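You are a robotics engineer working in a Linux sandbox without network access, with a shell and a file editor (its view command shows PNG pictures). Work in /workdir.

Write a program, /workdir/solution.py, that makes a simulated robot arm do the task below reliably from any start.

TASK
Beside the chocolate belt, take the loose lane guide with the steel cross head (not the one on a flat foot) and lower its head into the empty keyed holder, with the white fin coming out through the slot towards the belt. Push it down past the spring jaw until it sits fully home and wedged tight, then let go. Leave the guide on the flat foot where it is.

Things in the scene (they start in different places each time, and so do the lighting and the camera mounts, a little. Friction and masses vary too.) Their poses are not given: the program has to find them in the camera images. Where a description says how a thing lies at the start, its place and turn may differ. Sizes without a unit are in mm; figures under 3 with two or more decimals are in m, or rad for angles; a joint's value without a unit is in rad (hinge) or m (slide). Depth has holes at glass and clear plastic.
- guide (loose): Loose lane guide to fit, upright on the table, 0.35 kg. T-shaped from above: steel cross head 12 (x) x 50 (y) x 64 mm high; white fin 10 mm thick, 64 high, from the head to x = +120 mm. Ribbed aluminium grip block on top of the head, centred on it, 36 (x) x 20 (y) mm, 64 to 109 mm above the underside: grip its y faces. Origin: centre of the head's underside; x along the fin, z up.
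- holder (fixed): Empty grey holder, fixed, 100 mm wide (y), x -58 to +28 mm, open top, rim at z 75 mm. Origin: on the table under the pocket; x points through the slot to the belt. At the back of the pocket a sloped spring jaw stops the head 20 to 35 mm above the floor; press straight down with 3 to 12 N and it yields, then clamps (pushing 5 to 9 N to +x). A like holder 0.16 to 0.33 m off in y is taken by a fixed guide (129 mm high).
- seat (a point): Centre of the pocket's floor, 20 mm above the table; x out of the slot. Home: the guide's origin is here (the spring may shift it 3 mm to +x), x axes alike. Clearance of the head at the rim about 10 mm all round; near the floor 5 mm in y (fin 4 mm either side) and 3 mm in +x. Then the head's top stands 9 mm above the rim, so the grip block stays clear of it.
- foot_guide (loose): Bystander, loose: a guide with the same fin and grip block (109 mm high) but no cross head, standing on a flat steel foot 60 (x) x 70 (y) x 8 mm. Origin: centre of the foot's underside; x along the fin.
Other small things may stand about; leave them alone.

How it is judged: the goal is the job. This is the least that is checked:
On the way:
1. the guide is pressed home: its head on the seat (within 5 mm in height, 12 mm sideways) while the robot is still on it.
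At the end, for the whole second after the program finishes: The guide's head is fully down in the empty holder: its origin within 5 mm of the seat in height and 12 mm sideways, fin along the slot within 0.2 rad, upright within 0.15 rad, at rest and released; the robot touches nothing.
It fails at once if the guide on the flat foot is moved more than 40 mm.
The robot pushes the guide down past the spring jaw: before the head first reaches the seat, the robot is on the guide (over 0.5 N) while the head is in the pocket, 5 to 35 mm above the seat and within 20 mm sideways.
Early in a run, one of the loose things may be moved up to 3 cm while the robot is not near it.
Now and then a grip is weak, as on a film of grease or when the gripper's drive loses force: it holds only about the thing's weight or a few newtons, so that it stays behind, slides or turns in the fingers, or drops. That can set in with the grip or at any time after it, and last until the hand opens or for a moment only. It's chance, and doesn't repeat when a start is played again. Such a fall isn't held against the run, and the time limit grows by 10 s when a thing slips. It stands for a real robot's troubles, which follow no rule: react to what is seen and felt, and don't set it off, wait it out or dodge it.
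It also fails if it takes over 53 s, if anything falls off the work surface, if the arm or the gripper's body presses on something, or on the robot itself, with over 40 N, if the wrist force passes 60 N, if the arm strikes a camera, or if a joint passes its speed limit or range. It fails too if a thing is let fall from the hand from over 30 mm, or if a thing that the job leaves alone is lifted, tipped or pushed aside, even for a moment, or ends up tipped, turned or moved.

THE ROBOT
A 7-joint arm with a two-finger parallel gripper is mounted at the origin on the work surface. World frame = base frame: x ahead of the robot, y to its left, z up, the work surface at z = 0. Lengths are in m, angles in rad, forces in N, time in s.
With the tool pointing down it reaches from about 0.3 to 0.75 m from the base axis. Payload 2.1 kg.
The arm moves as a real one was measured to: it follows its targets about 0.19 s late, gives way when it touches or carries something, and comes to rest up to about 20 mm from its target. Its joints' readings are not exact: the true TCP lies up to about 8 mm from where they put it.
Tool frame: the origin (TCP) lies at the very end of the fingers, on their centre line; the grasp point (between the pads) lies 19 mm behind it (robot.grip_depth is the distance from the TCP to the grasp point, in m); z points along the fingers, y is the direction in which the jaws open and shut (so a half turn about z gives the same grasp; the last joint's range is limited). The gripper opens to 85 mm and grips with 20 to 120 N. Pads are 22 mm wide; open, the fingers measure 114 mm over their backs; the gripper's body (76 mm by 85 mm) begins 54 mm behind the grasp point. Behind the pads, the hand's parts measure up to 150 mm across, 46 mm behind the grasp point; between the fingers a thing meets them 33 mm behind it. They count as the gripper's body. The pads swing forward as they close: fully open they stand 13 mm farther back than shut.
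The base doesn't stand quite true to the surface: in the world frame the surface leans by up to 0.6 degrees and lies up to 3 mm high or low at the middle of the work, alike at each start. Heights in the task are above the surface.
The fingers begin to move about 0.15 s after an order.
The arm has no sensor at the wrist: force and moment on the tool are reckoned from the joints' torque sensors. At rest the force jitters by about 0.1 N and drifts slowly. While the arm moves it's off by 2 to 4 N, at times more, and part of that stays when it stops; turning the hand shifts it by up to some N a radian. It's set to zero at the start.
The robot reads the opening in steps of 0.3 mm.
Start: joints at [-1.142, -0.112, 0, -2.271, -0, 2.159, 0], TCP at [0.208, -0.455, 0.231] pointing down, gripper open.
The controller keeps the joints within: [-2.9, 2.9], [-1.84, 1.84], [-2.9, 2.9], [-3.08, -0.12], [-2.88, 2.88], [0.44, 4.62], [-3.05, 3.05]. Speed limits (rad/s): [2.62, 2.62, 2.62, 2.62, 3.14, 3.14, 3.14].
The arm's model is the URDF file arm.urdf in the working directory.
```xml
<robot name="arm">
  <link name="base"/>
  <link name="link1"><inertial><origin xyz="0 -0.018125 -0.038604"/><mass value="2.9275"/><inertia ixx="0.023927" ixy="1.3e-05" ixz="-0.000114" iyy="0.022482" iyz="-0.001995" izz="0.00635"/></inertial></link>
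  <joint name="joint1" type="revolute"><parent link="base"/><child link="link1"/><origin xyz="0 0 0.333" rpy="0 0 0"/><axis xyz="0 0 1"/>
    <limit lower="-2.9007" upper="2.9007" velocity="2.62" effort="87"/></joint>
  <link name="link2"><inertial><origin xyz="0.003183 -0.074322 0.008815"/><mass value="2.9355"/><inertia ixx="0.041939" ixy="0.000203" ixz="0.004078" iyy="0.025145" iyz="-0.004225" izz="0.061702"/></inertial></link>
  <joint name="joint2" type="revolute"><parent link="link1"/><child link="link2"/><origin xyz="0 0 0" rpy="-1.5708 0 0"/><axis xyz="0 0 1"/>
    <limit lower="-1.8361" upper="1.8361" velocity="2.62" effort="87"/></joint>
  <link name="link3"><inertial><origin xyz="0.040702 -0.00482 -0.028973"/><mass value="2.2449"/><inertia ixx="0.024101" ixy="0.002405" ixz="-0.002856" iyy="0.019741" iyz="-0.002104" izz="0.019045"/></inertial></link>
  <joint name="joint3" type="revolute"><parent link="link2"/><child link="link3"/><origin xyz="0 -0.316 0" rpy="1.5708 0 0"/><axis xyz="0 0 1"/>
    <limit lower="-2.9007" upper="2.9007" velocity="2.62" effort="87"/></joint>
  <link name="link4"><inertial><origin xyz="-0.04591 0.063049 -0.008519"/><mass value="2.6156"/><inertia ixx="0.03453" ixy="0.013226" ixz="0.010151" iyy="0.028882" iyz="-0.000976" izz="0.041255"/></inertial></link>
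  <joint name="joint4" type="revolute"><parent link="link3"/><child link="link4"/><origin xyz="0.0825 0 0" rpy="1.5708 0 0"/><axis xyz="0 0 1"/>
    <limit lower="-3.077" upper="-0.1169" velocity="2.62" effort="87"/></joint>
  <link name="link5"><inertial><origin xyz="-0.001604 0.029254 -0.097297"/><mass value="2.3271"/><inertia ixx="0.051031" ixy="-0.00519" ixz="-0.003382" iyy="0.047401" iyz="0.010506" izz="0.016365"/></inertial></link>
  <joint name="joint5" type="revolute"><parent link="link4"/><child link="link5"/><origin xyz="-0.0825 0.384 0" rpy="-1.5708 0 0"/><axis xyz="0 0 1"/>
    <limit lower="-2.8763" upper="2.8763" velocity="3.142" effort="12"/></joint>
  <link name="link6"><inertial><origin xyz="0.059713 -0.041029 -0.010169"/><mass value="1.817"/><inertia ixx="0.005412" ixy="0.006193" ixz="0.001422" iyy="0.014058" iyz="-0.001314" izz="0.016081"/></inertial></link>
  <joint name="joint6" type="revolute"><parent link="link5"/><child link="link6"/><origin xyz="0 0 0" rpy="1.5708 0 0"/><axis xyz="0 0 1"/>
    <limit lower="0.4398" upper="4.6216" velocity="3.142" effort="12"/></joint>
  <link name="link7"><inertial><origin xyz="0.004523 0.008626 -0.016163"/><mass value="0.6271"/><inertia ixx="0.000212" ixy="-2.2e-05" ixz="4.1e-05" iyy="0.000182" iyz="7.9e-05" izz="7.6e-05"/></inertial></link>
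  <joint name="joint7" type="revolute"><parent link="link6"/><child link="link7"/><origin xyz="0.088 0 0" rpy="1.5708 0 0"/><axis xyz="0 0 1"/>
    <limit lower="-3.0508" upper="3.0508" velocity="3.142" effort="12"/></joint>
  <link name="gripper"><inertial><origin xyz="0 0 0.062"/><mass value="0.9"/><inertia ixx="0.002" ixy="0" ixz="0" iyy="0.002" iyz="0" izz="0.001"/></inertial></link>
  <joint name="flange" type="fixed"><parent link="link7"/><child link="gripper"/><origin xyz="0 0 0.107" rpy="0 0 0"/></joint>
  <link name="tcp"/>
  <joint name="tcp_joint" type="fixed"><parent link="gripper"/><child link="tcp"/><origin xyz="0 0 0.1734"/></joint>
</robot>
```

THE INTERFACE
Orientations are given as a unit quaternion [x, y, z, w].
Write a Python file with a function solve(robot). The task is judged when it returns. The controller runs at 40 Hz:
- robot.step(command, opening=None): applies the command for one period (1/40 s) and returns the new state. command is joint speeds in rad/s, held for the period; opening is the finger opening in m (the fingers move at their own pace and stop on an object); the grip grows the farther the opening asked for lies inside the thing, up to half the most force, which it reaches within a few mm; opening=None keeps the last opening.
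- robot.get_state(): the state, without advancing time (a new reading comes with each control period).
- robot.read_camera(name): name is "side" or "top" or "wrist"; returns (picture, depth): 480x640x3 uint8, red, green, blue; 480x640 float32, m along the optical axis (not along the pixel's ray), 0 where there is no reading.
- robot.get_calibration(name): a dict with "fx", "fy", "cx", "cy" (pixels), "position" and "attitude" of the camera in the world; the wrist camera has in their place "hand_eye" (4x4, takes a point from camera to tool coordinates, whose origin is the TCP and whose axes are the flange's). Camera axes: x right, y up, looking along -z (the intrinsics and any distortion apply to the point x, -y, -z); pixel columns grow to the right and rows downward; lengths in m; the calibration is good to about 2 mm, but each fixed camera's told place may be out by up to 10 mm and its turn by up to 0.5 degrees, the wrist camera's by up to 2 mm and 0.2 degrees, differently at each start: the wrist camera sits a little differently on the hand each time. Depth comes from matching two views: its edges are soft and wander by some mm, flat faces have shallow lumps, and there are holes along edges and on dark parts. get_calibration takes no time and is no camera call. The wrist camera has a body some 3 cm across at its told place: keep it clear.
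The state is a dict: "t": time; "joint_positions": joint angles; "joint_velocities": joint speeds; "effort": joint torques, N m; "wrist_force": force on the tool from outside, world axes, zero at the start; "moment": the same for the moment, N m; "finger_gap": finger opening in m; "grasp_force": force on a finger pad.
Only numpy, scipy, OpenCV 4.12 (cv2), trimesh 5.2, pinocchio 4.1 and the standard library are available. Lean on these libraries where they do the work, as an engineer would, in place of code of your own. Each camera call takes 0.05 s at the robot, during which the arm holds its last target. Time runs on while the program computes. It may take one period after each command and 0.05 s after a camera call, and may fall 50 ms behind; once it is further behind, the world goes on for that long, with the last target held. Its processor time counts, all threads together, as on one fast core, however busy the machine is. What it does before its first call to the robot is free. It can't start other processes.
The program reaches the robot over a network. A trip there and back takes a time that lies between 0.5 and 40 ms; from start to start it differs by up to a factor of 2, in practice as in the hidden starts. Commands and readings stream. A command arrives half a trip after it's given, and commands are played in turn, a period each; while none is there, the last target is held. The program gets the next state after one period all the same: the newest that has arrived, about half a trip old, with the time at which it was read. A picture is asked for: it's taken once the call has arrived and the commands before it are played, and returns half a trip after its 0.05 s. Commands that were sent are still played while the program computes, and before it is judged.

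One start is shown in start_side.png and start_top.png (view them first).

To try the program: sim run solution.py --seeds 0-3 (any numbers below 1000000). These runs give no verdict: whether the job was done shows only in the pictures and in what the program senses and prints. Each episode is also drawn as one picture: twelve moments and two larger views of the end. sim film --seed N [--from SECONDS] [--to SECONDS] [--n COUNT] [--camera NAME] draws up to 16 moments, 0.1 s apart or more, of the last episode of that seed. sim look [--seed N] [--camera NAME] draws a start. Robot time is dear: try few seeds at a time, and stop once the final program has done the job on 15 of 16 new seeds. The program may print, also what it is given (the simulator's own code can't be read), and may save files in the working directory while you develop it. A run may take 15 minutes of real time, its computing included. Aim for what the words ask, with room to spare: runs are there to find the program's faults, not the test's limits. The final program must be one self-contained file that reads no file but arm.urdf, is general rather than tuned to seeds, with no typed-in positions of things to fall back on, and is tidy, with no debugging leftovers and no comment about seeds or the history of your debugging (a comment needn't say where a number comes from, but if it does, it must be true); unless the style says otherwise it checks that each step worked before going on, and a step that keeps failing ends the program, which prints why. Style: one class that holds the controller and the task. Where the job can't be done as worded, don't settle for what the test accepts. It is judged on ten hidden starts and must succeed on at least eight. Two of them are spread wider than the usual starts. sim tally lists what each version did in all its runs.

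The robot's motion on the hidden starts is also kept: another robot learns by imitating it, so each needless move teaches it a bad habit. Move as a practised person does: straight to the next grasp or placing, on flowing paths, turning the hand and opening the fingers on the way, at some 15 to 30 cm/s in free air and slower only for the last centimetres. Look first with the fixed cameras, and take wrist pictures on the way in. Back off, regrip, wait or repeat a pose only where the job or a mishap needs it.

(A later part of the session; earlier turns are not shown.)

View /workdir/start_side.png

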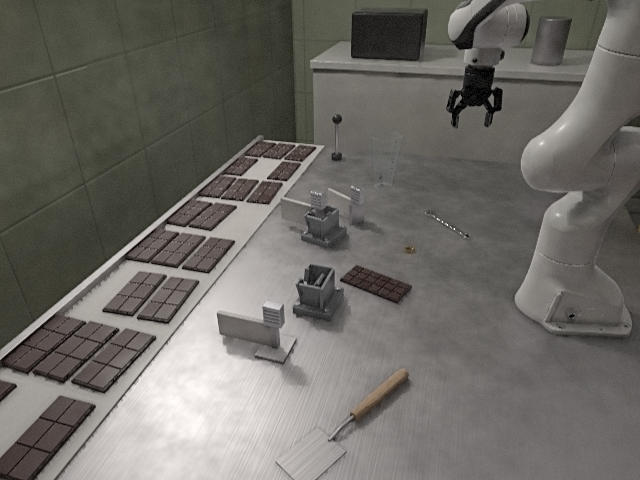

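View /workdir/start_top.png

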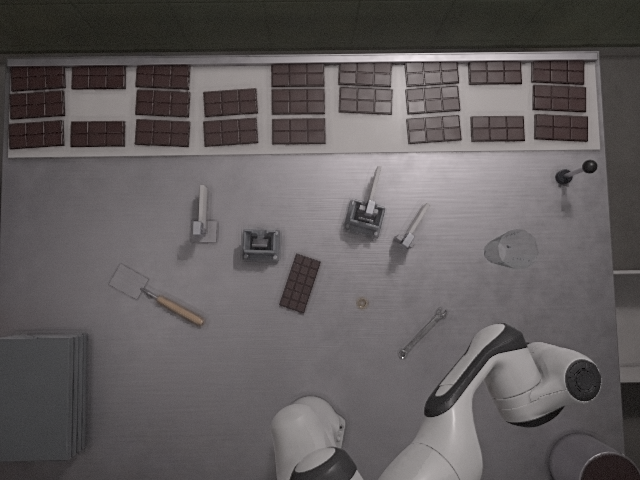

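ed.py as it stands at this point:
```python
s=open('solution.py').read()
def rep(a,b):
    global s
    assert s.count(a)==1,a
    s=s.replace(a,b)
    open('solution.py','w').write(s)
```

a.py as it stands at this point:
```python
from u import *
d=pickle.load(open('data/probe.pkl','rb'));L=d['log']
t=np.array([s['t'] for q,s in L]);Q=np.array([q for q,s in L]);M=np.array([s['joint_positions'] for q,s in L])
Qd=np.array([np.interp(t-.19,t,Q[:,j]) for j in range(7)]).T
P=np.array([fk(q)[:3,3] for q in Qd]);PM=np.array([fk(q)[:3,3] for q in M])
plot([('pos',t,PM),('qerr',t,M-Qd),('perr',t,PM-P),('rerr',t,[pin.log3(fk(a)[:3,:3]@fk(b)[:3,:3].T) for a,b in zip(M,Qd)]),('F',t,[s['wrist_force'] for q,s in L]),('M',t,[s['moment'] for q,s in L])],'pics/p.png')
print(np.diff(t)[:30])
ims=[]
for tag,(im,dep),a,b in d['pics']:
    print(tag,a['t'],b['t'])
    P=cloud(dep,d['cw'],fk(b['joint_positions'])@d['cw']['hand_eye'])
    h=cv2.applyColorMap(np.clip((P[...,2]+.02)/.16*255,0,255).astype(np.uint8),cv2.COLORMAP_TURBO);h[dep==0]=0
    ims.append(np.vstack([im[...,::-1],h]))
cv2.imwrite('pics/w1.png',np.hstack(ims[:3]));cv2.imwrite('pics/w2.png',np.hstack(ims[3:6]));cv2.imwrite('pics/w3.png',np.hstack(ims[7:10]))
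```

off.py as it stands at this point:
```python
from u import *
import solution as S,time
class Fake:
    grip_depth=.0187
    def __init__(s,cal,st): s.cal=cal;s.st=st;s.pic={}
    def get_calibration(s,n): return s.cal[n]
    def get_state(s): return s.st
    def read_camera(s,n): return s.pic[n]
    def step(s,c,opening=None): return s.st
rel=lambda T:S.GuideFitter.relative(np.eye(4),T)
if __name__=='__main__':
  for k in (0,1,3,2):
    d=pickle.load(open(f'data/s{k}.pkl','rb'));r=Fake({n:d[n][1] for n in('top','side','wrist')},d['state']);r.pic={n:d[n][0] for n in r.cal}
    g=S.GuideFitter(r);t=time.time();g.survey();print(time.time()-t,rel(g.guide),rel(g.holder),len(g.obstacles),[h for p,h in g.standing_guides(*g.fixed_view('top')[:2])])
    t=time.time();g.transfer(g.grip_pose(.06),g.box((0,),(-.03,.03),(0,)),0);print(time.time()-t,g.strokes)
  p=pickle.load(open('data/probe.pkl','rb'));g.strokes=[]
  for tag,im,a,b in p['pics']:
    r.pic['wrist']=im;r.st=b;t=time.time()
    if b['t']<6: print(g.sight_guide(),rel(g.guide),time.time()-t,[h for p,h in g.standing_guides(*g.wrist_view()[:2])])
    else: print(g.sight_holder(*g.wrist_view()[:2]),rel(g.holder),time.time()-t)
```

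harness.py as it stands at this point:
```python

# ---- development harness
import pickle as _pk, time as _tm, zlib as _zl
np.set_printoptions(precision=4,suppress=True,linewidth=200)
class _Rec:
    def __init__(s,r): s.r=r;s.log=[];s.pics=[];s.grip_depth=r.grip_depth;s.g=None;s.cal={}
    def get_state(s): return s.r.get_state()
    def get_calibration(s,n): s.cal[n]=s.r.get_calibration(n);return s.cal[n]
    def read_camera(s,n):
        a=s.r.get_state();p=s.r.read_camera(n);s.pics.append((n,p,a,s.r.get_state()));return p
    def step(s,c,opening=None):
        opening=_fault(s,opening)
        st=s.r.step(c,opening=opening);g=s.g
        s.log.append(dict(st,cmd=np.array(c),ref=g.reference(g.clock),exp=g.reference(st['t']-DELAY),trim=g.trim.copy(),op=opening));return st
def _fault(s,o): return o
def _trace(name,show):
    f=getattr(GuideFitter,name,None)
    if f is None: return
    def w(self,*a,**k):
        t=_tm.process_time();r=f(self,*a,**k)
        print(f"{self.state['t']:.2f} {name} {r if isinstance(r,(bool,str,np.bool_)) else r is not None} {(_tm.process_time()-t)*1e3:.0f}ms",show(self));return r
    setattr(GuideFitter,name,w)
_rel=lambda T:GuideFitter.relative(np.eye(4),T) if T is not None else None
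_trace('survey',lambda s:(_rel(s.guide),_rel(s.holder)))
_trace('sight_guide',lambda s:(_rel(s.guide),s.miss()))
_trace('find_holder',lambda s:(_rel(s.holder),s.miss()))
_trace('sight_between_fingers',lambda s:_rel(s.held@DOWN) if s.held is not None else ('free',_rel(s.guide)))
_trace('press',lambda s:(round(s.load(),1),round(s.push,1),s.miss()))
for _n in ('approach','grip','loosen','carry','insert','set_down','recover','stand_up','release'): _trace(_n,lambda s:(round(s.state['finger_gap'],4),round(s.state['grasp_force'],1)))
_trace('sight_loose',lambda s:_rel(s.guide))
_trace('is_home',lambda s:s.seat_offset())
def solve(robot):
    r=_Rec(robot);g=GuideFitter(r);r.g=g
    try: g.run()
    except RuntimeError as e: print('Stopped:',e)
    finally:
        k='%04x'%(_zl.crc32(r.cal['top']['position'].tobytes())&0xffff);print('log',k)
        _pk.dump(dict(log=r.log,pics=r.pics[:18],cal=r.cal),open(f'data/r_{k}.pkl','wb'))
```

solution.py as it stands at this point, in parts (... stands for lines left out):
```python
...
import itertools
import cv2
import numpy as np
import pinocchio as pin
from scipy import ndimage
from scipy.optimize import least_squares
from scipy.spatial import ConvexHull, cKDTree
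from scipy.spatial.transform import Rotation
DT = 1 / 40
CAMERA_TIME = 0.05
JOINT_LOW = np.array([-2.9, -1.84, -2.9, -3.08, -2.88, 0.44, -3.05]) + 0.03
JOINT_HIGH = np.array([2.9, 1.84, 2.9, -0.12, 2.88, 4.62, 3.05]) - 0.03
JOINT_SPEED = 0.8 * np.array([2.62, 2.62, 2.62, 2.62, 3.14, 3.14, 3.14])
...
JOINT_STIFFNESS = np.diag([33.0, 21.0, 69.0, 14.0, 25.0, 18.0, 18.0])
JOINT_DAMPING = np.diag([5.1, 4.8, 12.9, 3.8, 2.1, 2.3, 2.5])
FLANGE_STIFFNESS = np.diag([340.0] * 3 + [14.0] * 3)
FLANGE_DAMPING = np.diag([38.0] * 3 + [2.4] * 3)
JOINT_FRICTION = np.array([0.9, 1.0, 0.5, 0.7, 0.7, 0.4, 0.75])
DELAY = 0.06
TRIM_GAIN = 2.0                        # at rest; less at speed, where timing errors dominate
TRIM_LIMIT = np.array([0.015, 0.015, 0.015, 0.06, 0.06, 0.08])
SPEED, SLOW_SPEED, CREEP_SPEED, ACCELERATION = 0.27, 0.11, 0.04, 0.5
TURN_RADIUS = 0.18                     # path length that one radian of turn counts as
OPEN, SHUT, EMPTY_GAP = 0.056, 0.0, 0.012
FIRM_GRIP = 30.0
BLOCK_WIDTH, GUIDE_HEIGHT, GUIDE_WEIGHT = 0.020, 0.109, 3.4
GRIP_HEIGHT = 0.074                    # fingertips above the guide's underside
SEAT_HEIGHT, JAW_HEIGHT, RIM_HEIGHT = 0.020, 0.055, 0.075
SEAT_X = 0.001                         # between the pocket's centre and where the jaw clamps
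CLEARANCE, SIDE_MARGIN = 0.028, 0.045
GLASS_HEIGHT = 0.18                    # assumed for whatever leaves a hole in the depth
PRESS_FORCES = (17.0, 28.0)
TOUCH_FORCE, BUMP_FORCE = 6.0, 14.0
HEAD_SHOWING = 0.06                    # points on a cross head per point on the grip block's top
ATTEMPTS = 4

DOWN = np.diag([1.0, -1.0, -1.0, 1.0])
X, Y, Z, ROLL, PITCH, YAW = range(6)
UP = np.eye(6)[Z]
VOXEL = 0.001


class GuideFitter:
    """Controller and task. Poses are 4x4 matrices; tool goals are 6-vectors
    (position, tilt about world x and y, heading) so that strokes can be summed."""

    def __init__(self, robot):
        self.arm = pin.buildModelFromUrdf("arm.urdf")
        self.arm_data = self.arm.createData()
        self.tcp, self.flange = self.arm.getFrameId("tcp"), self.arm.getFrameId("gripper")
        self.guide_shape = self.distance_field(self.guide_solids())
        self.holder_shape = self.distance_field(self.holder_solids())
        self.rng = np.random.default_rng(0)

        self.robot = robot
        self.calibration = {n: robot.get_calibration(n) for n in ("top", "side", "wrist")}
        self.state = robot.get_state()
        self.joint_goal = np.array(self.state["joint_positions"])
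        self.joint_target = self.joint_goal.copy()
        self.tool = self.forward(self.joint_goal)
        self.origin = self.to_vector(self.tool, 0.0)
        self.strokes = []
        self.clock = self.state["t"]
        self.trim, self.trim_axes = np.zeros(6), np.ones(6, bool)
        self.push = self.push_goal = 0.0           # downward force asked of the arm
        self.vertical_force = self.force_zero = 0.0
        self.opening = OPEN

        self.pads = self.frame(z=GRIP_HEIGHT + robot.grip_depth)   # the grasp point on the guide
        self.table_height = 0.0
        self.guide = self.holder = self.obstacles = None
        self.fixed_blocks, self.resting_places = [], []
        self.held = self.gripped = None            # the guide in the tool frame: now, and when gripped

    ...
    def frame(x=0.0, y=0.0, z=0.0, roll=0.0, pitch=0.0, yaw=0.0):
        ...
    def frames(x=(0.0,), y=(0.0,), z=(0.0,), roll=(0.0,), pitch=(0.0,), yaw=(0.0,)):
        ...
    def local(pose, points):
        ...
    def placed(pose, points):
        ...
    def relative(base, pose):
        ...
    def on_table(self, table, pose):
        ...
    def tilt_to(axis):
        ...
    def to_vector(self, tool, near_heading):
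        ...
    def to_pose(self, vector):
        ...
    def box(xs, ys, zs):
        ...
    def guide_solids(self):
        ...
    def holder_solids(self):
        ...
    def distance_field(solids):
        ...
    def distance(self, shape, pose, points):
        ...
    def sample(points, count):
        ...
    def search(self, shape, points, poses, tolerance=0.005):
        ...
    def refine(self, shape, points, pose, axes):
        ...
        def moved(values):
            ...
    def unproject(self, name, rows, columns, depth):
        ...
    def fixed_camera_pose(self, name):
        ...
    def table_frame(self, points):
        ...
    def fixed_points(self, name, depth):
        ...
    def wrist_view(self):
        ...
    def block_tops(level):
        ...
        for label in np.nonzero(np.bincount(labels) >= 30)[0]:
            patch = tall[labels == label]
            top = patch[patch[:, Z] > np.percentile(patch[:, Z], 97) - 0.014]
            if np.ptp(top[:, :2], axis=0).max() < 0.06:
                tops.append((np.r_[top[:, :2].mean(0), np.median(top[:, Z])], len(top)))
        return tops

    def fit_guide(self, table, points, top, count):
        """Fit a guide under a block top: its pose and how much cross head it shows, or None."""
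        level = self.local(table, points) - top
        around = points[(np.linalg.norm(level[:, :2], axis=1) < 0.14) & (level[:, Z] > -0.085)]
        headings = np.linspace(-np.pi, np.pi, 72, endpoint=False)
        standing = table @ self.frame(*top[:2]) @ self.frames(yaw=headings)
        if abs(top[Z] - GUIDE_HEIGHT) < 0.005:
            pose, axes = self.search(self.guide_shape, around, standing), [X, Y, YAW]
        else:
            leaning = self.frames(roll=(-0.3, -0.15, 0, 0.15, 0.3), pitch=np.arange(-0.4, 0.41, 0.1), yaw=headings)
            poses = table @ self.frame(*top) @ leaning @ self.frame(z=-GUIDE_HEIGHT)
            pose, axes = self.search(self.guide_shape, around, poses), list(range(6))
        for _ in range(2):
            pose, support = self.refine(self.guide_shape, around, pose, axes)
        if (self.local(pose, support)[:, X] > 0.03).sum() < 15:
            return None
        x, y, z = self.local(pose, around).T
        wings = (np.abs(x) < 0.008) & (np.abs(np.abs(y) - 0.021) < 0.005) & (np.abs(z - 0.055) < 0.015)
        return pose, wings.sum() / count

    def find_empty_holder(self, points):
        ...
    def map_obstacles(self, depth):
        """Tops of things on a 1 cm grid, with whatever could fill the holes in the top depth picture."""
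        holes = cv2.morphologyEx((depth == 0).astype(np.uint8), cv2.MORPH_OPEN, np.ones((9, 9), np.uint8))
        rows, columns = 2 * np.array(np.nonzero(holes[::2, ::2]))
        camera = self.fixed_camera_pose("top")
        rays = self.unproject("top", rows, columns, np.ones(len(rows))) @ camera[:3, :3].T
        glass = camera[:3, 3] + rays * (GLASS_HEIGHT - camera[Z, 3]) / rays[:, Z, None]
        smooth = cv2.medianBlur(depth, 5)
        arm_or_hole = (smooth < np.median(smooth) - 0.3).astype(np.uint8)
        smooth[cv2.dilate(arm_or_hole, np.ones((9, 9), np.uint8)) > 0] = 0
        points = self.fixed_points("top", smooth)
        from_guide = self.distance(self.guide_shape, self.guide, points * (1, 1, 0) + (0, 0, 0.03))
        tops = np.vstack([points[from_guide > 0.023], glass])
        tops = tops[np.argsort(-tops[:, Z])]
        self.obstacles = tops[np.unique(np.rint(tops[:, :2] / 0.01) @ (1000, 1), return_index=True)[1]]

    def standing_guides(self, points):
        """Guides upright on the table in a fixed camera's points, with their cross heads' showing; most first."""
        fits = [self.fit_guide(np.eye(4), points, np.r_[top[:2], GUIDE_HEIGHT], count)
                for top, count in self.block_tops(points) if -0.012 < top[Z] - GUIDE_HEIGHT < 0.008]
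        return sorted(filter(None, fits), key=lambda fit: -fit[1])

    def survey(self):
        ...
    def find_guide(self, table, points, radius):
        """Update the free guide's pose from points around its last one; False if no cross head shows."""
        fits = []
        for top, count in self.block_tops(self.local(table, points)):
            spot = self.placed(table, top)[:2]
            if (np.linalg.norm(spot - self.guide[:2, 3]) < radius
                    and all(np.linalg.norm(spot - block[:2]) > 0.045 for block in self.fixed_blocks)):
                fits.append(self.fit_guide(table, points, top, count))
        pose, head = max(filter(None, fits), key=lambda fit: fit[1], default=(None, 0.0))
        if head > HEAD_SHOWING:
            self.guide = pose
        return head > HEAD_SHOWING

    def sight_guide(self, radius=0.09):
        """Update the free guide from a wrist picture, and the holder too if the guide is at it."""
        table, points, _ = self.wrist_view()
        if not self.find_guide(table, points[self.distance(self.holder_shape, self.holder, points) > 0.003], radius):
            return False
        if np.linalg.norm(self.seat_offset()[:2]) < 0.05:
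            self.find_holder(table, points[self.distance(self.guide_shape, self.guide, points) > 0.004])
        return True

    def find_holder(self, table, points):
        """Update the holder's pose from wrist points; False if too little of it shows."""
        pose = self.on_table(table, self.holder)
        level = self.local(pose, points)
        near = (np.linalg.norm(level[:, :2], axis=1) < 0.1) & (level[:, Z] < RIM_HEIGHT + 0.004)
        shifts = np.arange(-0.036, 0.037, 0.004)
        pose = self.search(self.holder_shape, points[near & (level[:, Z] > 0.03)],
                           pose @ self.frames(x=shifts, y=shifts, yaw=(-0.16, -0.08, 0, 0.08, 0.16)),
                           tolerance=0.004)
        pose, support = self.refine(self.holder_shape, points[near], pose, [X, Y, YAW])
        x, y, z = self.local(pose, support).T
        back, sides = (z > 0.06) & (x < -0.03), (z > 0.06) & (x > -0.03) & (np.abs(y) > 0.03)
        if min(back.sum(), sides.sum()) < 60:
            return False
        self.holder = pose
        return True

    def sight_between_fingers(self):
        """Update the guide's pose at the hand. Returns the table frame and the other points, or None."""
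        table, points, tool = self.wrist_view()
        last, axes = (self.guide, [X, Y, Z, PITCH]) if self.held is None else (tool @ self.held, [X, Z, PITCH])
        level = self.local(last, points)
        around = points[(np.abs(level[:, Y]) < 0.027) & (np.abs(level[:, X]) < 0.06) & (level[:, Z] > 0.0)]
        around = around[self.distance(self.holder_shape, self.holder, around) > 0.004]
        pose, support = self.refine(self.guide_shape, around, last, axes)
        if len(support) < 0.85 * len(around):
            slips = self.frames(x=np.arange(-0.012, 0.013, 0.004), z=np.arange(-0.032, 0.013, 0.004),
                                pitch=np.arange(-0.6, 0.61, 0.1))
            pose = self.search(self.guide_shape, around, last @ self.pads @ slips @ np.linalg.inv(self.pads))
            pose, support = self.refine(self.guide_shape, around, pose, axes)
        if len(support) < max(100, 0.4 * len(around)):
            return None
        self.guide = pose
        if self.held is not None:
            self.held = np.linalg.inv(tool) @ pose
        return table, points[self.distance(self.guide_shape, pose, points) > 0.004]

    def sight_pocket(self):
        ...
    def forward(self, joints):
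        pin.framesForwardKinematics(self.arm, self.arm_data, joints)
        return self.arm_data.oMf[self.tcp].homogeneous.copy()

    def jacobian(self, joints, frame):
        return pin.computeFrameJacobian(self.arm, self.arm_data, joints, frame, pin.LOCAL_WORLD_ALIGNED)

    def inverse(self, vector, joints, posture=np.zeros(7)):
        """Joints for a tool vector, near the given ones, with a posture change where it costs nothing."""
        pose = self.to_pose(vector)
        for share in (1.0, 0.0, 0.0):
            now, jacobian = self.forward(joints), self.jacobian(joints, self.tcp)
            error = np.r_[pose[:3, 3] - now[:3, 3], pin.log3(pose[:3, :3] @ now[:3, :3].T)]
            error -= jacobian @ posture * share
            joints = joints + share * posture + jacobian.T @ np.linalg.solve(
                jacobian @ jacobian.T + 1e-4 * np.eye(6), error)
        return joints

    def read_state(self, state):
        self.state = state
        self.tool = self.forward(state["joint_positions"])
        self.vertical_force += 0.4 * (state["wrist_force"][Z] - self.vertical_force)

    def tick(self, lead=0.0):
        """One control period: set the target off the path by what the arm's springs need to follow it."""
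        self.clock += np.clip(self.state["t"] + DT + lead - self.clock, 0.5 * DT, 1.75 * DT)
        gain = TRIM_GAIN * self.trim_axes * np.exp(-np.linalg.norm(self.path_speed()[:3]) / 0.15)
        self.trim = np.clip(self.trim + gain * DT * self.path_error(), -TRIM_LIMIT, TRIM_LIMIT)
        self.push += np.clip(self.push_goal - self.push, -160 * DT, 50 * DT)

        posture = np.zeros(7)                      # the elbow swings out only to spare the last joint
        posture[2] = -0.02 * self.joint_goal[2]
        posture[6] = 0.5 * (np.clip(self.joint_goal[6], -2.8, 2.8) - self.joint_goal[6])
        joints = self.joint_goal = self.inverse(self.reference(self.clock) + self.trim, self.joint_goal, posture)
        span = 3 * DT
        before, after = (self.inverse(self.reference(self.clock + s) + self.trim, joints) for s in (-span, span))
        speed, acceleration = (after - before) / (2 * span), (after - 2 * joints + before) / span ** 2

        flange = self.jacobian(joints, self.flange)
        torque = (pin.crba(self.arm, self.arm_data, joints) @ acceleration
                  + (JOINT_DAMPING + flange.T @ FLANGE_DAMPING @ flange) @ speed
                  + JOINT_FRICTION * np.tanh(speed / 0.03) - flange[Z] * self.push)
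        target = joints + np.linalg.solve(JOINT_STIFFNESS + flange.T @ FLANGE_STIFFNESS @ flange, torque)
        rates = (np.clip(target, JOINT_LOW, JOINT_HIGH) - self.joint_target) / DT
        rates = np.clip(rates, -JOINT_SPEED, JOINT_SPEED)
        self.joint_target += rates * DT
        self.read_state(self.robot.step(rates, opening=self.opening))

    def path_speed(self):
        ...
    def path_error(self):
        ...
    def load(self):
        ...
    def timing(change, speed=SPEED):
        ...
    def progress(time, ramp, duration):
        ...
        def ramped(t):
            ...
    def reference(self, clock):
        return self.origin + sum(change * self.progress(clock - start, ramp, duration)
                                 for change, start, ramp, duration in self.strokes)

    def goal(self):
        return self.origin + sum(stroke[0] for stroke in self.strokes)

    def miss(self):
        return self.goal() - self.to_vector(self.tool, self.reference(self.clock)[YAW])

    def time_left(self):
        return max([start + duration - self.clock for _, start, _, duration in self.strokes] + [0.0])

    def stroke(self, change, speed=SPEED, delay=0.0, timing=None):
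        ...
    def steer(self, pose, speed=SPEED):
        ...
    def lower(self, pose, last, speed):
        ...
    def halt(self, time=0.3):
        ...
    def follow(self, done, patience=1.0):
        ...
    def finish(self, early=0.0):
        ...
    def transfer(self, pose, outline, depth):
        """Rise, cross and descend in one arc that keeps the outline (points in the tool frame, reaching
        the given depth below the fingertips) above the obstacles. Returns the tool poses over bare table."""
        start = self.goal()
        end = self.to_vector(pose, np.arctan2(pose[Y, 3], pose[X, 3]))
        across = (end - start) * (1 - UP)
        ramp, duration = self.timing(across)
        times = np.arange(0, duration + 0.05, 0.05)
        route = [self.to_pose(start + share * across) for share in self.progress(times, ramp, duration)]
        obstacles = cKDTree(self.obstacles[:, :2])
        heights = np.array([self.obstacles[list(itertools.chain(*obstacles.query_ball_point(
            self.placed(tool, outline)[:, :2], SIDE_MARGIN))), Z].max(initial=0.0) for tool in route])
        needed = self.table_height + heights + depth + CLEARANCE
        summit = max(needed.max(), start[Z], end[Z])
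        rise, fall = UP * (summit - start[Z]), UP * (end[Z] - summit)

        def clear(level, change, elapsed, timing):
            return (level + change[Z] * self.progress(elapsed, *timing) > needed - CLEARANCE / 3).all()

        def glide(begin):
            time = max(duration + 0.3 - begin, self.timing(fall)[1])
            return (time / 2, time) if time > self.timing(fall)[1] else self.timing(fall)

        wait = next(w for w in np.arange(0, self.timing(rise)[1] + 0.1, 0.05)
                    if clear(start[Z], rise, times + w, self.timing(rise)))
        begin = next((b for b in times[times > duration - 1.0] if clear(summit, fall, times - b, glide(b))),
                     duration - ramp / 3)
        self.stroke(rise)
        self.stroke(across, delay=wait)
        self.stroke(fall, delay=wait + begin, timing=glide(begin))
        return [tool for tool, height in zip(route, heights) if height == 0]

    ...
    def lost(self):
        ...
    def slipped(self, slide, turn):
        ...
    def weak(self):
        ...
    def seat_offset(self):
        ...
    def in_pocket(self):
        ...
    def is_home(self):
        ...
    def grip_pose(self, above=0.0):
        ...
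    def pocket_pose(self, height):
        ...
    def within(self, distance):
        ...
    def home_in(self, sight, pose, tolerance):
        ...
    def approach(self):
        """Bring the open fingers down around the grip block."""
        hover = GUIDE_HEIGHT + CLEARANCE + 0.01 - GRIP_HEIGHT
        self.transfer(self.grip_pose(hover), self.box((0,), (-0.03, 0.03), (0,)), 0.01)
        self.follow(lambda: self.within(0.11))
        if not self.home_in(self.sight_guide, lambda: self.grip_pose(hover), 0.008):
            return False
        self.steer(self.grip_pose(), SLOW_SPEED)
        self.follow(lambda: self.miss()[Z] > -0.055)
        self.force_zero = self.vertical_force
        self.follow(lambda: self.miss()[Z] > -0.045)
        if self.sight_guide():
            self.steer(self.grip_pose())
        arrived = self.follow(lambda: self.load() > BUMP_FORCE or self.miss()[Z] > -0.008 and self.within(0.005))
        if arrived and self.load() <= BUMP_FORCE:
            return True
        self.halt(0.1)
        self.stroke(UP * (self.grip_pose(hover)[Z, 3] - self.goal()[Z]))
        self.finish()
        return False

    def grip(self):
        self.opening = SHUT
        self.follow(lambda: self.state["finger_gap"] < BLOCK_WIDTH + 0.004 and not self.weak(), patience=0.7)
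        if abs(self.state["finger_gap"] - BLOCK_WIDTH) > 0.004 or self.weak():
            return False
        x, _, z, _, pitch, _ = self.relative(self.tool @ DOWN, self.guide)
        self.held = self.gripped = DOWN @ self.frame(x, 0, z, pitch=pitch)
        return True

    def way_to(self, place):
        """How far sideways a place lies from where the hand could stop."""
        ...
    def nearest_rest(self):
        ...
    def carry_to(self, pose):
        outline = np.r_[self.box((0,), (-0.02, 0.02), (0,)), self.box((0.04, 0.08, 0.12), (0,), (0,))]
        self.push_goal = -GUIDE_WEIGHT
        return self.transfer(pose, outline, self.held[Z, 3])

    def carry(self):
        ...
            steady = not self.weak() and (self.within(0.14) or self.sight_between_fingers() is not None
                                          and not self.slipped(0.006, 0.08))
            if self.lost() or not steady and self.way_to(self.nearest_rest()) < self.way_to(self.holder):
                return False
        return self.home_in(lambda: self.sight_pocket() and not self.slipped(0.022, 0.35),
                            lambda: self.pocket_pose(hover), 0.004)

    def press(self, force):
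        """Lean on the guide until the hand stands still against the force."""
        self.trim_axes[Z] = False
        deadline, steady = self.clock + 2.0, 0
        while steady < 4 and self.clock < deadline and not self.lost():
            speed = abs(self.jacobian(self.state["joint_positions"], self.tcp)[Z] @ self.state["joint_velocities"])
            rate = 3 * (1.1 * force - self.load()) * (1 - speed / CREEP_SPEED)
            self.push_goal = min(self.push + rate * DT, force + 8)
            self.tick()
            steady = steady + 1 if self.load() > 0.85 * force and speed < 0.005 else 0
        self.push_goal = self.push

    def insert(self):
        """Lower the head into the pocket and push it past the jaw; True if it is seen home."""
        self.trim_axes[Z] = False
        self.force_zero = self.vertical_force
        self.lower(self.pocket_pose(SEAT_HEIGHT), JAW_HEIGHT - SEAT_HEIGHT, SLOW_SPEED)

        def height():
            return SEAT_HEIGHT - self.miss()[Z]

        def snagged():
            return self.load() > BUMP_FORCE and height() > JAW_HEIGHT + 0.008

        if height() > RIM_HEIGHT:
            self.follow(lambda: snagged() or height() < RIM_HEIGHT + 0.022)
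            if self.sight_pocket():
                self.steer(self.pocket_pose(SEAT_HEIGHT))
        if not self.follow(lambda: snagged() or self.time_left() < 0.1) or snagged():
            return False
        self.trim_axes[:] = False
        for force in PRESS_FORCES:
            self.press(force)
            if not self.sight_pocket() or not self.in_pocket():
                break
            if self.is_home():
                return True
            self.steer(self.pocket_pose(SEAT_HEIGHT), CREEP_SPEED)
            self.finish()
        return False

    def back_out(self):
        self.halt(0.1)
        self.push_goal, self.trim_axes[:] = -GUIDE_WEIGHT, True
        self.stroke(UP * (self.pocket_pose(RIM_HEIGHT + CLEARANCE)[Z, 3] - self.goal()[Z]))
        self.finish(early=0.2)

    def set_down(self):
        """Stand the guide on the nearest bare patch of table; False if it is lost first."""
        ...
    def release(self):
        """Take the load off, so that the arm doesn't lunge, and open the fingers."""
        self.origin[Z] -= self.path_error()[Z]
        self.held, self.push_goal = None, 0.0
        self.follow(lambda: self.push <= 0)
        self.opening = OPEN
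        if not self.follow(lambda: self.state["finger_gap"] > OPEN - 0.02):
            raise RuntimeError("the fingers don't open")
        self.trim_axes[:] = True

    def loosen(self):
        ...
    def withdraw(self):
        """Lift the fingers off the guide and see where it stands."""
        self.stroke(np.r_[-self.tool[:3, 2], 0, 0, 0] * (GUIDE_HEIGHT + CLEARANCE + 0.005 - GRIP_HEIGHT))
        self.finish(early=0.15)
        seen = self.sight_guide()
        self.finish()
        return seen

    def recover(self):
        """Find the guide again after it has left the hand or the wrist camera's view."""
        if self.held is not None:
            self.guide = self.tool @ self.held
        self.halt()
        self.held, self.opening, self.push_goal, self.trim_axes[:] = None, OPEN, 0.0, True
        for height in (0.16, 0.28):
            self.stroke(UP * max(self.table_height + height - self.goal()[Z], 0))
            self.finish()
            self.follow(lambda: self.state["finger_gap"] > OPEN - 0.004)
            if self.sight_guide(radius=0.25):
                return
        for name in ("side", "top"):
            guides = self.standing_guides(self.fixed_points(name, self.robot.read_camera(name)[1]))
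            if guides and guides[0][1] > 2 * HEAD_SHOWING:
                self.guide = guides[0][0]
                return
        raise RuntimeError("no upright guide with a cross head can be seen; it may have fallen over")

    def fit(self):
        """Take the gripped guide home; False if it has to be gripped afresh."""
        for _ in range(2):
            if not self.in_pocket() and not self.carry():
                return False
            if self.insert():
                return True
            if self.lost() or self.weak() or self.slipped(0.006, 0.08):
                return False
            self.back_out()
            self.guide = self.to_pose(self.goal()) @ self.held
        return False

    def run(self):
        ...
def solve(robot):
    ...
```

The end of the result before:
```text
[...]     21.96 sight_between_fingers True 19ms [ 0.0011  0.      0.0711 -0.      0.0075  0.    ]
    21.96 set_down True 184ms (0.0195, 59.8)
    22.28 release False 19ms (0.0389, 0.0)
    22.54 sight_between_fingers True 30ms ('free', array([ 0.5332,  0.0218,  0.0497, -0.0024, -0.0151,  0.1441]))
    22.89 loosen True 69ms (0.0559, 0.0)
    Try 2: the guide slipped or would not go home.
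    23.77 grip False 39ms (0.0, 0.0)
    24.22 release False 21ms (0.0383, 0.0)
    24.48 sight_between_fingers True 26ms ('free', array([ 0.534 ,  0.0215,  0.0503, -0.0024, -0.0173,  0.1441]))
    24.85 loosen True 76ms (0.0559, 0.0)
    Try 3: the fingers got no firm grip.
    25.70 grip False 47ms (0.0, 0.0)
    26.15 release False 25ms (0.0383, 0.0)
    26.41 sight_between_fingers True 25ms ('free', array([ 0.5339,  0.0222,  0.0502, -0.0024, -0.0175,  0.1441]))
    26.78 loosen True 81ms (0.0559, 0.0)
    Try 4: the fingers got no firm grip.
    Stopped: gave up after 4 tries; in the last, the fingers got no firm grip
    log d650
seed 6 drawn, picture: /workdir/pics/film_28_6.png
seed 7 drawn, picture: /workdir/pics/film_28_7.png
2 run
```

```bash
cd /workdir; python3 -c "
import cv2,numpy as np
cv2.imwrite('pics/m.png',np.vstack([cv2.imread(f'pics/film_26_{k}.png')[675:] for k in (3,4)]))"; sim film --seed 4 --from 3.6 --to 4.8 --n 12 --camera side
```

View /workdir/pics/m.png

```text
picture: /workdir/pics/part_0_4.png
```

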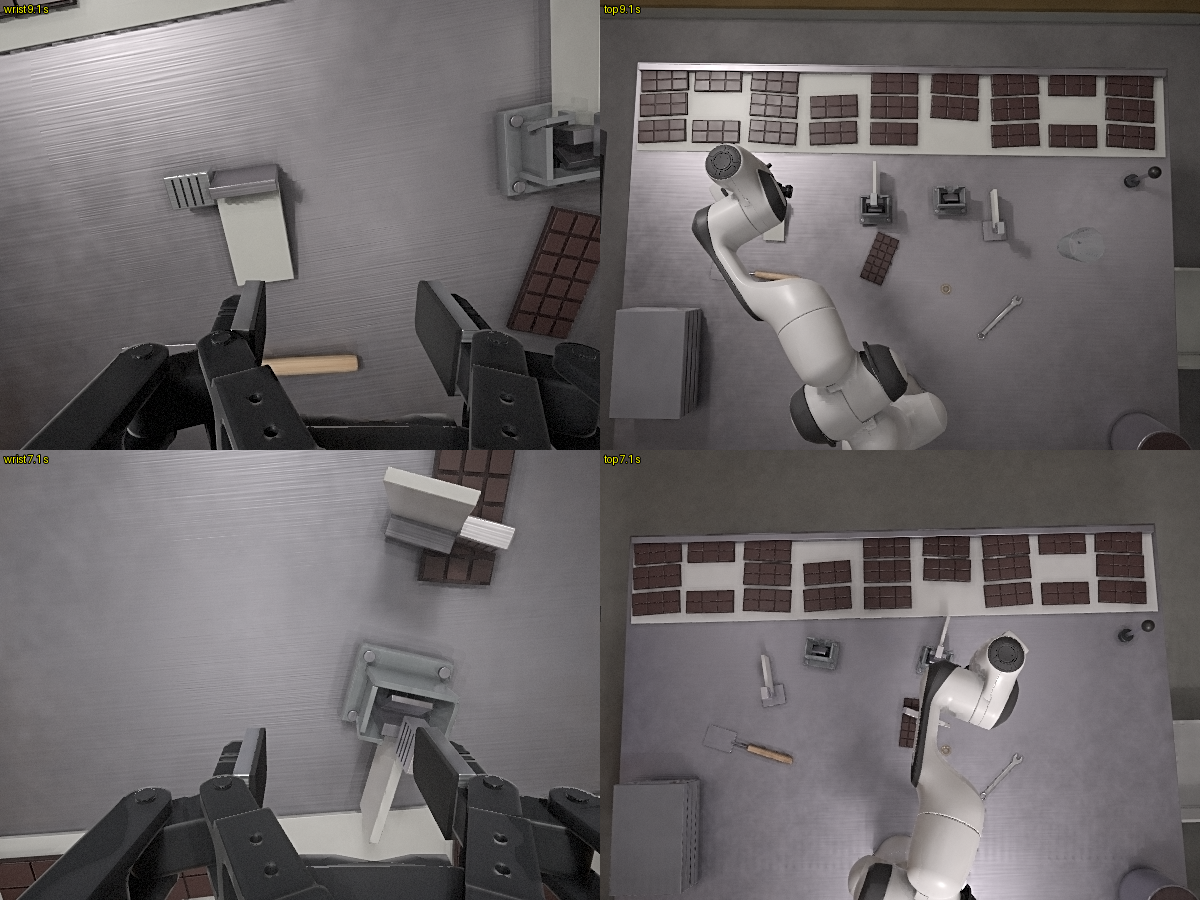

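```bash
cd /workdir; python3 - <<'E'
from ed import rep
import ed
def between(a,b,new):
    s=ed.s;i=s.index(a);j=s.index(b,i);rep(s[i:j],new)
rep("PRESS_FORCES = (17.0, 28.0)","PRESS_FORCES = (22.0, 32.0)")
rep("TOUCH_FORCE, BUMP_FORCE = 6.0, 14.0","TOUCH_FORCE, BUMP_FORCE = 9.0, 14.0")
between("    def press(","    def insert",'''    def press(self, force):
        """Lean on the guide, harder while it doesn't give, until the hand stands still against the force."""
        self.trim_axes[Z] = False
        deadline, steady = self.clock + 2.5, 0
        while steady < 4 and self.clock < deadline and not self.lost():
            sinking = -self.jacobian(self.state["joint_positions"], self.tcp)[Z] @ self.state["joint_velocities"]
            rate = min(4 * (1.1 * force - self.load()), 40 * (1 - sinking / CREEP_SPEED))
            self.push_goal = np.clip(self.push + rate * DT, -GUIDE_WEIGHT, force + 8)
            self.tick()
            steady = steady + 1 if self.load() > 0.85 * force and abs(sinking) < 0.005 else 0
        self.push_goal = self.push

''')
rep("        if len(support) < max(100, 0.4 * len(around)):","        if len(support) < 0.4 * len(around) or not self.shows_block(pose, support):")
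rep('''    def fit_guide(self''','''    def shows_block(self, pose, support):
        return (self.local(pose, support)[:, Z] > GUIDE_HEIGHT - 0.02).sum() > 40

    def fit_guide(self''')
rep('''        self.force_zero = self.vertical_force
        if not self.follow(lambda: self.time_left() < 0.1 or self.load() > BUMP_FORCE):
            return False
        self.halt(0.1)
        self.press(TOUCH_FORCE + GUIDE_WEIGHT)
        return self.sight_between_fingers() is not None and not self.lost()
''','''        return self.touch_down()

    def touch_down(self):
        """End a descent with the guide resting on what is below it; False if it is lost first."""
        self.follow(lambda: self.time_left() < 0.5)
        self.force_zero = self.vertical_force
        if not self.follow(lambda: self.time_left() < 0.1 or self.load() > BUMP_FORCE):
            return False
        self.halt(0.1)
        for _ in range(3):
            self.press(TOUCH_FORCE)
            if self.lost() or self.load() > 0.6 * TOUCH_FORCE:
                return not self.lost()
            self.stroke(-UP * 0.02, CREEP_SPEED)
        raise RuntimeError("the guide finds no support")
''')
rep('''self.state["finger_gap"] > OPEN - 0.02):
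            raise''','''self.state["finger_gap"] > OPEN - 0.01):
            raise''')
# obstacles
rep('''        obstacles = cKDTree(self.obstacles[:, :2])
        heights = np.array([self.obstacles[list(itertools.chain(*obstacles.query_ball_point(
            self.placed(tool, outline)[:, :2], SIDE_MARGIN))), Z].max(initial=0.0) for tool in route])
''','''        heights = np.array([self.tallest(self.placed(tool, outline), SIDE_MARGIN).max() for tool in route])
''')
rep('''        tops = np.vstack([points[from_guide > 0.023], glass])
        tops = tops[np.argsort(-tops[:, Z])]
        self.obstacles = tops[np.unique(np.rint(tops[:, :2] / 0.01) @ (1000, 1), return_index=True)[1]]
''','''        self.add_obstacles(np.vstack([points[from_guide > 0.023], glass]))

    def add_obstacles(self, points):
        tops = np.vstack([self.obstacles, points])
        tops = tops[np.argsort(-tops[:, Z])]
        self.obstacles = tops[np.unique(np.rint(tops[:, :2] / 0.01) @ (1000, 1), return_index=True)[1]]
        self.obstacle_tree = cKDTree(self.obstacles[:, :2])

    def tallest(self, spots, margin):
        """For each spot, the height of the tallest obstacle within the margin."""
        return np.array([self.obstacles[near, Z].max(initial=0.0)
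                         for near in self.obstacle_tree.query_ball_point(spots[:, :2], margin)])
''')
rep('''        self.guide = self.holder = self.obstacles = None
''','''        self.guide = self.holder = None
        self.obstacles, self.obstacle_tree = np.zeros((0, 3)), None
''')
rep('''        outline = np.r_[self.box((0,), (-0.02, 0.02), (0,)), self.box((0.04, 0.08, 0.12), (0,), (0,))]
        self.push_goal = -GUIDE_WEIGHT
        return self.transfer(pose, outline, self.held[Z, 3])''','''        self.push_goal = -GUIDE_WEIGHT
        return self.transfer(pose, GUIDE_OUTLINE, self.held[Z, 3])''')
rep('''VOXEL = 0.001
''','''VOXEL = 0.001
GUIDE_OUTLINE = np.array([(0, -0.02, 0), (0, 0.02, 0), (0.04, 0, 0), (0.08, 0, 0), (0.12, 0, 0)])
# Roll, pitch and origin height of a guide lying on either side or on its back.
FALLEN = ((np.pi / 2, 0.173, 0.026), (-np.pi / 2, 0.173, 0.026), (np.pi, -1.385, 0.006))
''')
rep('''    def find_holder(self''','''    def settle_guide(self, points, pose):
        """Fit all six axes from a rough pose of the guide: (pose, points on it)."""
        shifts, turns = (-0.008, 0, 0.008), (-0.12, 0, 0.12)
        near = points[self.distance(self.guide_shape, pose, points) < 0.02]
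        pose = self.search(self.guide_shape, near, pose @ self.frames(shifts, shifts, shifts, turns, turns, turns))
        for _ in range(2):
            pose, support = self.refine(self.guide_shape, near, pose, list(range(6)))
        return pose, support

    def find_fallen(self, table, points):
        """Update the pose of a guide that has fallen over, from points that the survey didn't show."""
        level = self.sample(self.local(table, points), 3000)
        new = level[level[:, Z] > self.tallest(level, 0.02) + 0.008]
        if len(new) < 30:
            return False
        crowd = cKDTree(new[:, :2]).query_ball_point(new[:, :2], 0.07, return_length=True)
        new = new[np.linalg.norm(new[:, :2] - new[crowd.argmax(), :2], axis=1) < 0.13]
        shifts, fits = np.arange(-0.04, 0.041, 0.01), []
        for (roll, pitch, height), half in itertools.product(FALLEN, (0, np.pi)):
            lying = self.frame(z=height, roll=roll, pitch=pitch)
            lying[:2, 3] -= self.placed(lying, np.array([0.04, 0, 0.045]))[:2]
            spots = self.frames(shifts, shifts, (0, 0.012), yaw=half + np.arange(0, np.pi, 0.15))
            pose = self.search(self.guide_shape, new, self.frame(*new[:, :2].mean(0)) @ spots @ lying, 0.01)
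            fits.append(self.settle_guide(points, table @ pose))
        pose, support = max(fits, key=lambda fit: len(fit[1]))
        explained = np.abs(self.distance(self.guide_shape, pose, self.placed(table, new))) < 0.003
        if explained.mean() < 0.6 or not self.shows_block(pose, support) or abs(pose[Z, Z]) > 0.6:
            return False
        self.guide = pose
        self.add_obstacles(self.local(table, points[self.distance(self.guide_shape, pose, points) > 0.015]))
        return True

    def find_holder(self''')
between('''    def sight_guide(self''','''    def settle_guide''','''    def sight_guide(self):
        """Update the free guide from a wrist picture, and the holder too if the guide is at it."""
        table, points, _ = self.wrist_view()
        if not self.find_guide(table, points, 0.09):
            return False
        if np.linalg.norm(self.seat_offset()[:2]) < 0.05:
            self.find_holder(table, points[self.distance(self.guide_shape, self.guide, points) > 0.004])
        return True

''')
rep('''        fits = []
        for top, count''','''        points, fits = points[self.distance(self.holder_shape, self.holder, points) > 0.003], []
        for top, count''')
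between('''    def inverse(self''','''    def read_state''','''    def inverse(self, vector, joints, relax=False):
        """Joints for a tool vector, near the given ones. Relaxing draws the elbow upright,
        unless it has to swing out to spare the last joint."""
        pose, posture = self.to_pose(vector), np.zeros(7)
        if relax:
            posture[2], posture[6] = -0.02 * joints[2], 0.5 * (np.clip(joints[6], -2.8, 2.8) - joints[6])
        for _ in range(3):
            now, jacobian = self.forward(joints), self.jacobian(joints, self.tcp)
            error = np.r_[pose[:3, 3] - now[:3, 3], pin.log3(pose[:3, :3] @ now[:3, :3].T)] - jacobian @ posture
            joints = joints + posture + jacobian.T @ np.linalg.solve(jacobian @ jacobian.T + 1e-4 * np.eye(6), error)
            posture[:] = 0
        return joints

    def reachable(self, poses):
        """Whether the arm can pass through the tool poses in turn without straining a joint."""
        joints, start = self.joint_goal, self.goal()
        for end in map(self.destination, poses):
            for vector in np.linspace(start, end, int(self.timing(end - start)[1] / (2 * DT))):
                last, joints = joints, self.inverse(vector, joints, relax=True)
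                if ((joints < JOINT_LOW + 0.1) | (joints > JOINT_HIGH - 0.1) | (np.abs(joints - last) > 0.15)).any():
                    return False
            if np.linalg.norm(self.forward(joints)[:3, 3] - end[:3]) > 0.001:
                return False
            start = end
        return True

''')
rep('''        posture = np.zeros(7)                      # the elbow swings out only to spare the last joint
        posture[2] = -0.02 * self.joint_goal[2]
        posture[6] = 0.5 * (np.clip(self.joint_goal[6], -2.8, 2.8) - self.joint_goal[6])
''','')
rep("self.joint_goal, posture)","self.joint_goal, relax=True)")
rep('''        start = self.goal()
        end = self.to_vector(pose, np.arctan2(pose[Y, 3], pose[X, 3]))
''','''        start, end = self.goal(), self.destination(pose)
''')
rep('''    def miss(self):''','''    def destination(self, pose):
        """The pose as a tool vector, with the heading that keeps the last joint in its range."""
        return self.to_vector(pose, np.arctan2(pose[Y, 3], pose[X, 3]))

    def miss(self):''')
rep('''            if self.sight_guide(radius=0.25):
                return
''','''            table, points, _ = self.wrist_view()
            if self.find_guide(table, points, 0.25):
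                return
        if self.find_fallen(table, points):
            return self.stand_up()
''')
rep('"no upright guide with a cross head can be seen; it may have fallen over"','"the guide with the cross head can\'t be found"')
rep('''    def recover(self):''','''    def hand_clear(self, tool):
        """Whether the open hand and the wrist at this pose stay above the table and the obstacles."""
        parts = np.vstack([self.box((-0.011, 0.011), (-0.045, 0.045), (0.0, -0.03)),
                           self.box((-0.015, 0.015), (-0.07, 0.07), (-0.065,)),
                           self.box((-0.04, 0, 0.04), (-0.043, 0, 0.043), (-0.075, -0.11, -0.145)),
                           self.box((-0.09, -0.065), (-0.02, 0.02, 0.05), (-0.13, -0.16)),
                           self.box((-0.055, 0, 0.055), (-0.055, 0, 0.055), (-0.2, -0.24, -0.28))])
        spots = self.placed(tool, parts)
        margins = np.where(parts[:, Z] > -0.07, 0.012, 0.025)
        return (spots[:, Z] - self.table_height > self.tallest(spots, margins) + 0.002).all()

    def plan_stand_up(self):
        """A slanted grip on the fallen guide's block (a tool pose in the guide's frame), and a place to stand it."""
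        axis = np.abs(self.guide[Z, :2]).argmax()
        upward, closing = np.eye(3)[axis] * np.sign(self.guide[Z, axis]), np.eye(3)[1 - axis]
        places = [place @ turn for place in self.resting_places[::3] + self.resting_places[-1:]
                  for turn in self.frames(yaw=np.arange(8) * np.pi / 4)]
        places = [place for place in places if self.tallest(self.placed(place, GUIDE_OUTLINE), 0.035).max() < 0.001]
        for slant in (0.75, 0.5, 0.25):
            along = -np.cos(slant) * upward - np.sin(slant) * UP[:3]
            tip = self.pads[:3, 3] + 0.006 * upward + self.robot.grip_depth * along
            grips = [pin.SE3(np.c_[np.cross(y, along), y, along], tip).homogeneous for y in (closing, -closing)]

            def effort(plan):
                path = [self.goal(), self.destination(self.guide @ plan[0]), self.destination(plan[1] @ plan[0])]
                return sum(self.timing(change)[1] for change in np.diff(path, axis=0))

            grips = [grip for grip in grips if self.hand_clear(self.guide @ grip)]
            for grip, place in sorted(itertools.product(grips, places), key=effort):
                if self.hand_clear(place @ grip) and self.reachable([self.guide @ grip, place @ grip]):
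                    return grip, place
        raise RuntimeError("the guide has fallen over where the hand can't get at it")

    def stand_up(self):
        """Take the fallen guide by its block, turn it upright and put it down."""
        grip, place = self.plan_stand_up()
        width = 2 * np.abs(grip[:2, Y]) @ (0.018, 0.010)
        swept = self.box((-0.08, 0, 0.08), (-0.08, 0, 0.08), (0,))
        self.opening = width + 0.03
        self.transfer(self.guide @ grip @ self.frame(z=-0.07), swept, GUIDE_HEIGHT + 0.02)
        self.finish()
        pose, support = self.settle_guide(self.wrist_view()[1], self.guide)
        if self.shows_block(pose, support):
            self.guide = pose
        self.force_zero = self.vertical_force
        self.steer(self.guide @ grip @ self.frame(z=-0.07))
        self.stroke(np.r_[(self.guide @ grip)[:3, Z] * 0.07, 0, 0, 0], SLOW_SPEED, delay=0.2)
        self.follow(lambda: self.time_left() == 0 or self.load() > BUMP_FORCE)
        self.halt(0.1)
        if self.load() < BUMP_FORCE and self.close_on(width):
            self.held, self.push_goal = np.linalg.inv(self.tool) @ self.guide, -GUIDE_WEIGHT
            self.transfer(place @ np.linalg.inv(self.held), swept, GUIDE_HEIGHT + 0.02)
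            if not self.touch_down():
                return
            self.guide = place
        self.release()
        self.stroke(np.r_[-self.tool[:3, Z] * 0.06, 0, 0, 0])
        self.stroke(UP * 0.05, delay=0.3)
        self.finish(early=0.2)

    def recover(self):''')
rep('''    def grip(self):
        self.opening = SHUT
        self.follow(lambda: self.state["finger_gap"] < BLOCK_WIDTH + 0.004 and not self.weak(), patience=0.7)
        if abs(self.state["finger_gap"] - BLOCK_WIDTH) > 0.004 or self.weak():
            return False
''','''    def close_on(self, width):
        self.opening = SHUT
        return self.follow(lambda: abs(self.state["finger_gap"] - width) < 0.004 and not self.weak(), patience=0.8)

    def grip(self):
        if not self.close_on(BLOCK_WIDTH):
            return False
''')
between("    def recover(self):","    def fit(self)",'''    def look_around(self):
        """Rise with open fingers until the guide is seen, upright or fallen."""
        if self.held is not None:
            self.guide = self.tool @ self.held
        self.halt()
        self.held, self.opening, self.push_goal, self.trim_axes[:] = None, OPEN, 0.0, True
        for height in (0.16, 0.28):
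            self.stroke(UP * max(self.table_height + height - self.goal()[Z], 0))
            self.finish()
            self.follow(lambda: self.state["finger_gap"] > OPEN - 0.004)
            table, points, _ = self.wrist_view()
            if self.find_guide(table, points, 0.25):
                return
        if self.find_fallen(table, points):
            return
        for name in ("side", "top"):
            guides = self.standing_guides(self.fixed_points(name, self.robot.read_camera(name)[1]))
            if guides and guides[0][1] > 2 * HEAD_SHOWING:
                self.guide = guides[0][0]
                return
        raise RuntimeError("the guide with the cross head can't be found")

    def recover(self):
        """Find the guide again after it has left the hand or the camera's view, and get it upright."""
        for _ in range(2):
            self.look_around()
            if self.guide[Z, Z] > 0.7 or self.stand_up():
                return
        raise RuntimeError("the fallen guide could not be stood up")

''')
rep('''            if not self.touch_down():
                return
            self.guide = place
''','''            if not self.touch_down():
                return False
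            self.guide = place
''')
rep('''        self.finish(early=0.2)

    def look_around''','''        self.finish(early=0.2)
        return self.guide is place

    def look_around''')
E
cat > off4.py <<'E'
from off import *
import sys
for k in sys.argv[1:]:
    d=pickle.load(open(f'data/r_{k}.pkl','rb'));r=Fake(d['cal'],d['pics'][0][2]);r.pic['top']=d['pics'][0][1];g=S.GuideFitter(r);g.survey()
    print([rel(g.frame(z=h,roll=a,pitch=b))*0+np.sort(g.placed(g.frame(z=h,roll=a,pitch=b),np.vstack(g.guide_solids())/1000)[:,2])[:6] for a,b,h in S.FALLEN])
    g.resting_places=[g.guide]
    n,im,a,b=[p for p in d['pics'] if p[0]=='wrist'][-1];r.pic[n]=im;r.st=b;g.read_state(b);g.joint_goal=b['joint_positions'];g.origin=g.destination(g.tool)
    table,P,_=g.wrist_view();t=time.time();print(g.find_fallen(table,P),rel(g.guide),time.time()-t)
    t=time.time();grip,place=g.plan_stand_up();print(g.destination(g.guide@grip),g.destination(place@grip),time.time()-t)
    C=np.linalg.inv(g.tool@d['cal']['wrist']['hand_eye'])@g.guide;c=d['cal']['wrist'];I=im[0][...,::-1].copy()
    for s in g.guide_solids():
        for x,y,z in g.placed(C,s/1000): cv2.circle(I,(int(c['cx']-x/z*c['fx']),int(c['cy']+y/z*c['fy'])),2,(0,0,255),-1)
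    cv2.imwrite(f'pics/f_{k}.png',I)
cv2.imwrite('pics/m.png',np.hstack([cv2.imread(f'pics/f_{k}.png') for k in sys.argv[1:]]))
E
OMP_NUM_THREADS=1 python3 off4.py 629b 57b6
```

View /workdir/pics/m.png

```text
[array([0.0003, 0.0003, 0.0004, 0.0004, 0.0024, 0.0024]), array([0.0003, 0.0003, 0.0004, 0.0004, 0.0024, 0.0024]), array([-0.0318, -0.0318, -0.0235, -0.0235, -0.0117, -0.0117])]
True [0.5863 0.3471 0.0311 1.5808 0.1971 3.1186] 0.2407979965209961
Traceback (most recent call last):
  File "/workdir/off4.py", line 9, in <module>
    t=time.time();grip,place=g.plan_stand_up();print(g.destination(g.guide@grip),g.destination(place@grip),time.time()-t)
                             ~~~~~~~~~~~~~~~^^
  File "/workdir/solution.py", line 893, in plan_stand_up
    raise RuntimeError("the guide has fallen over where the hand can't get at it")
RuntimeError: the guide has fallen over where the hand can't get at it
```

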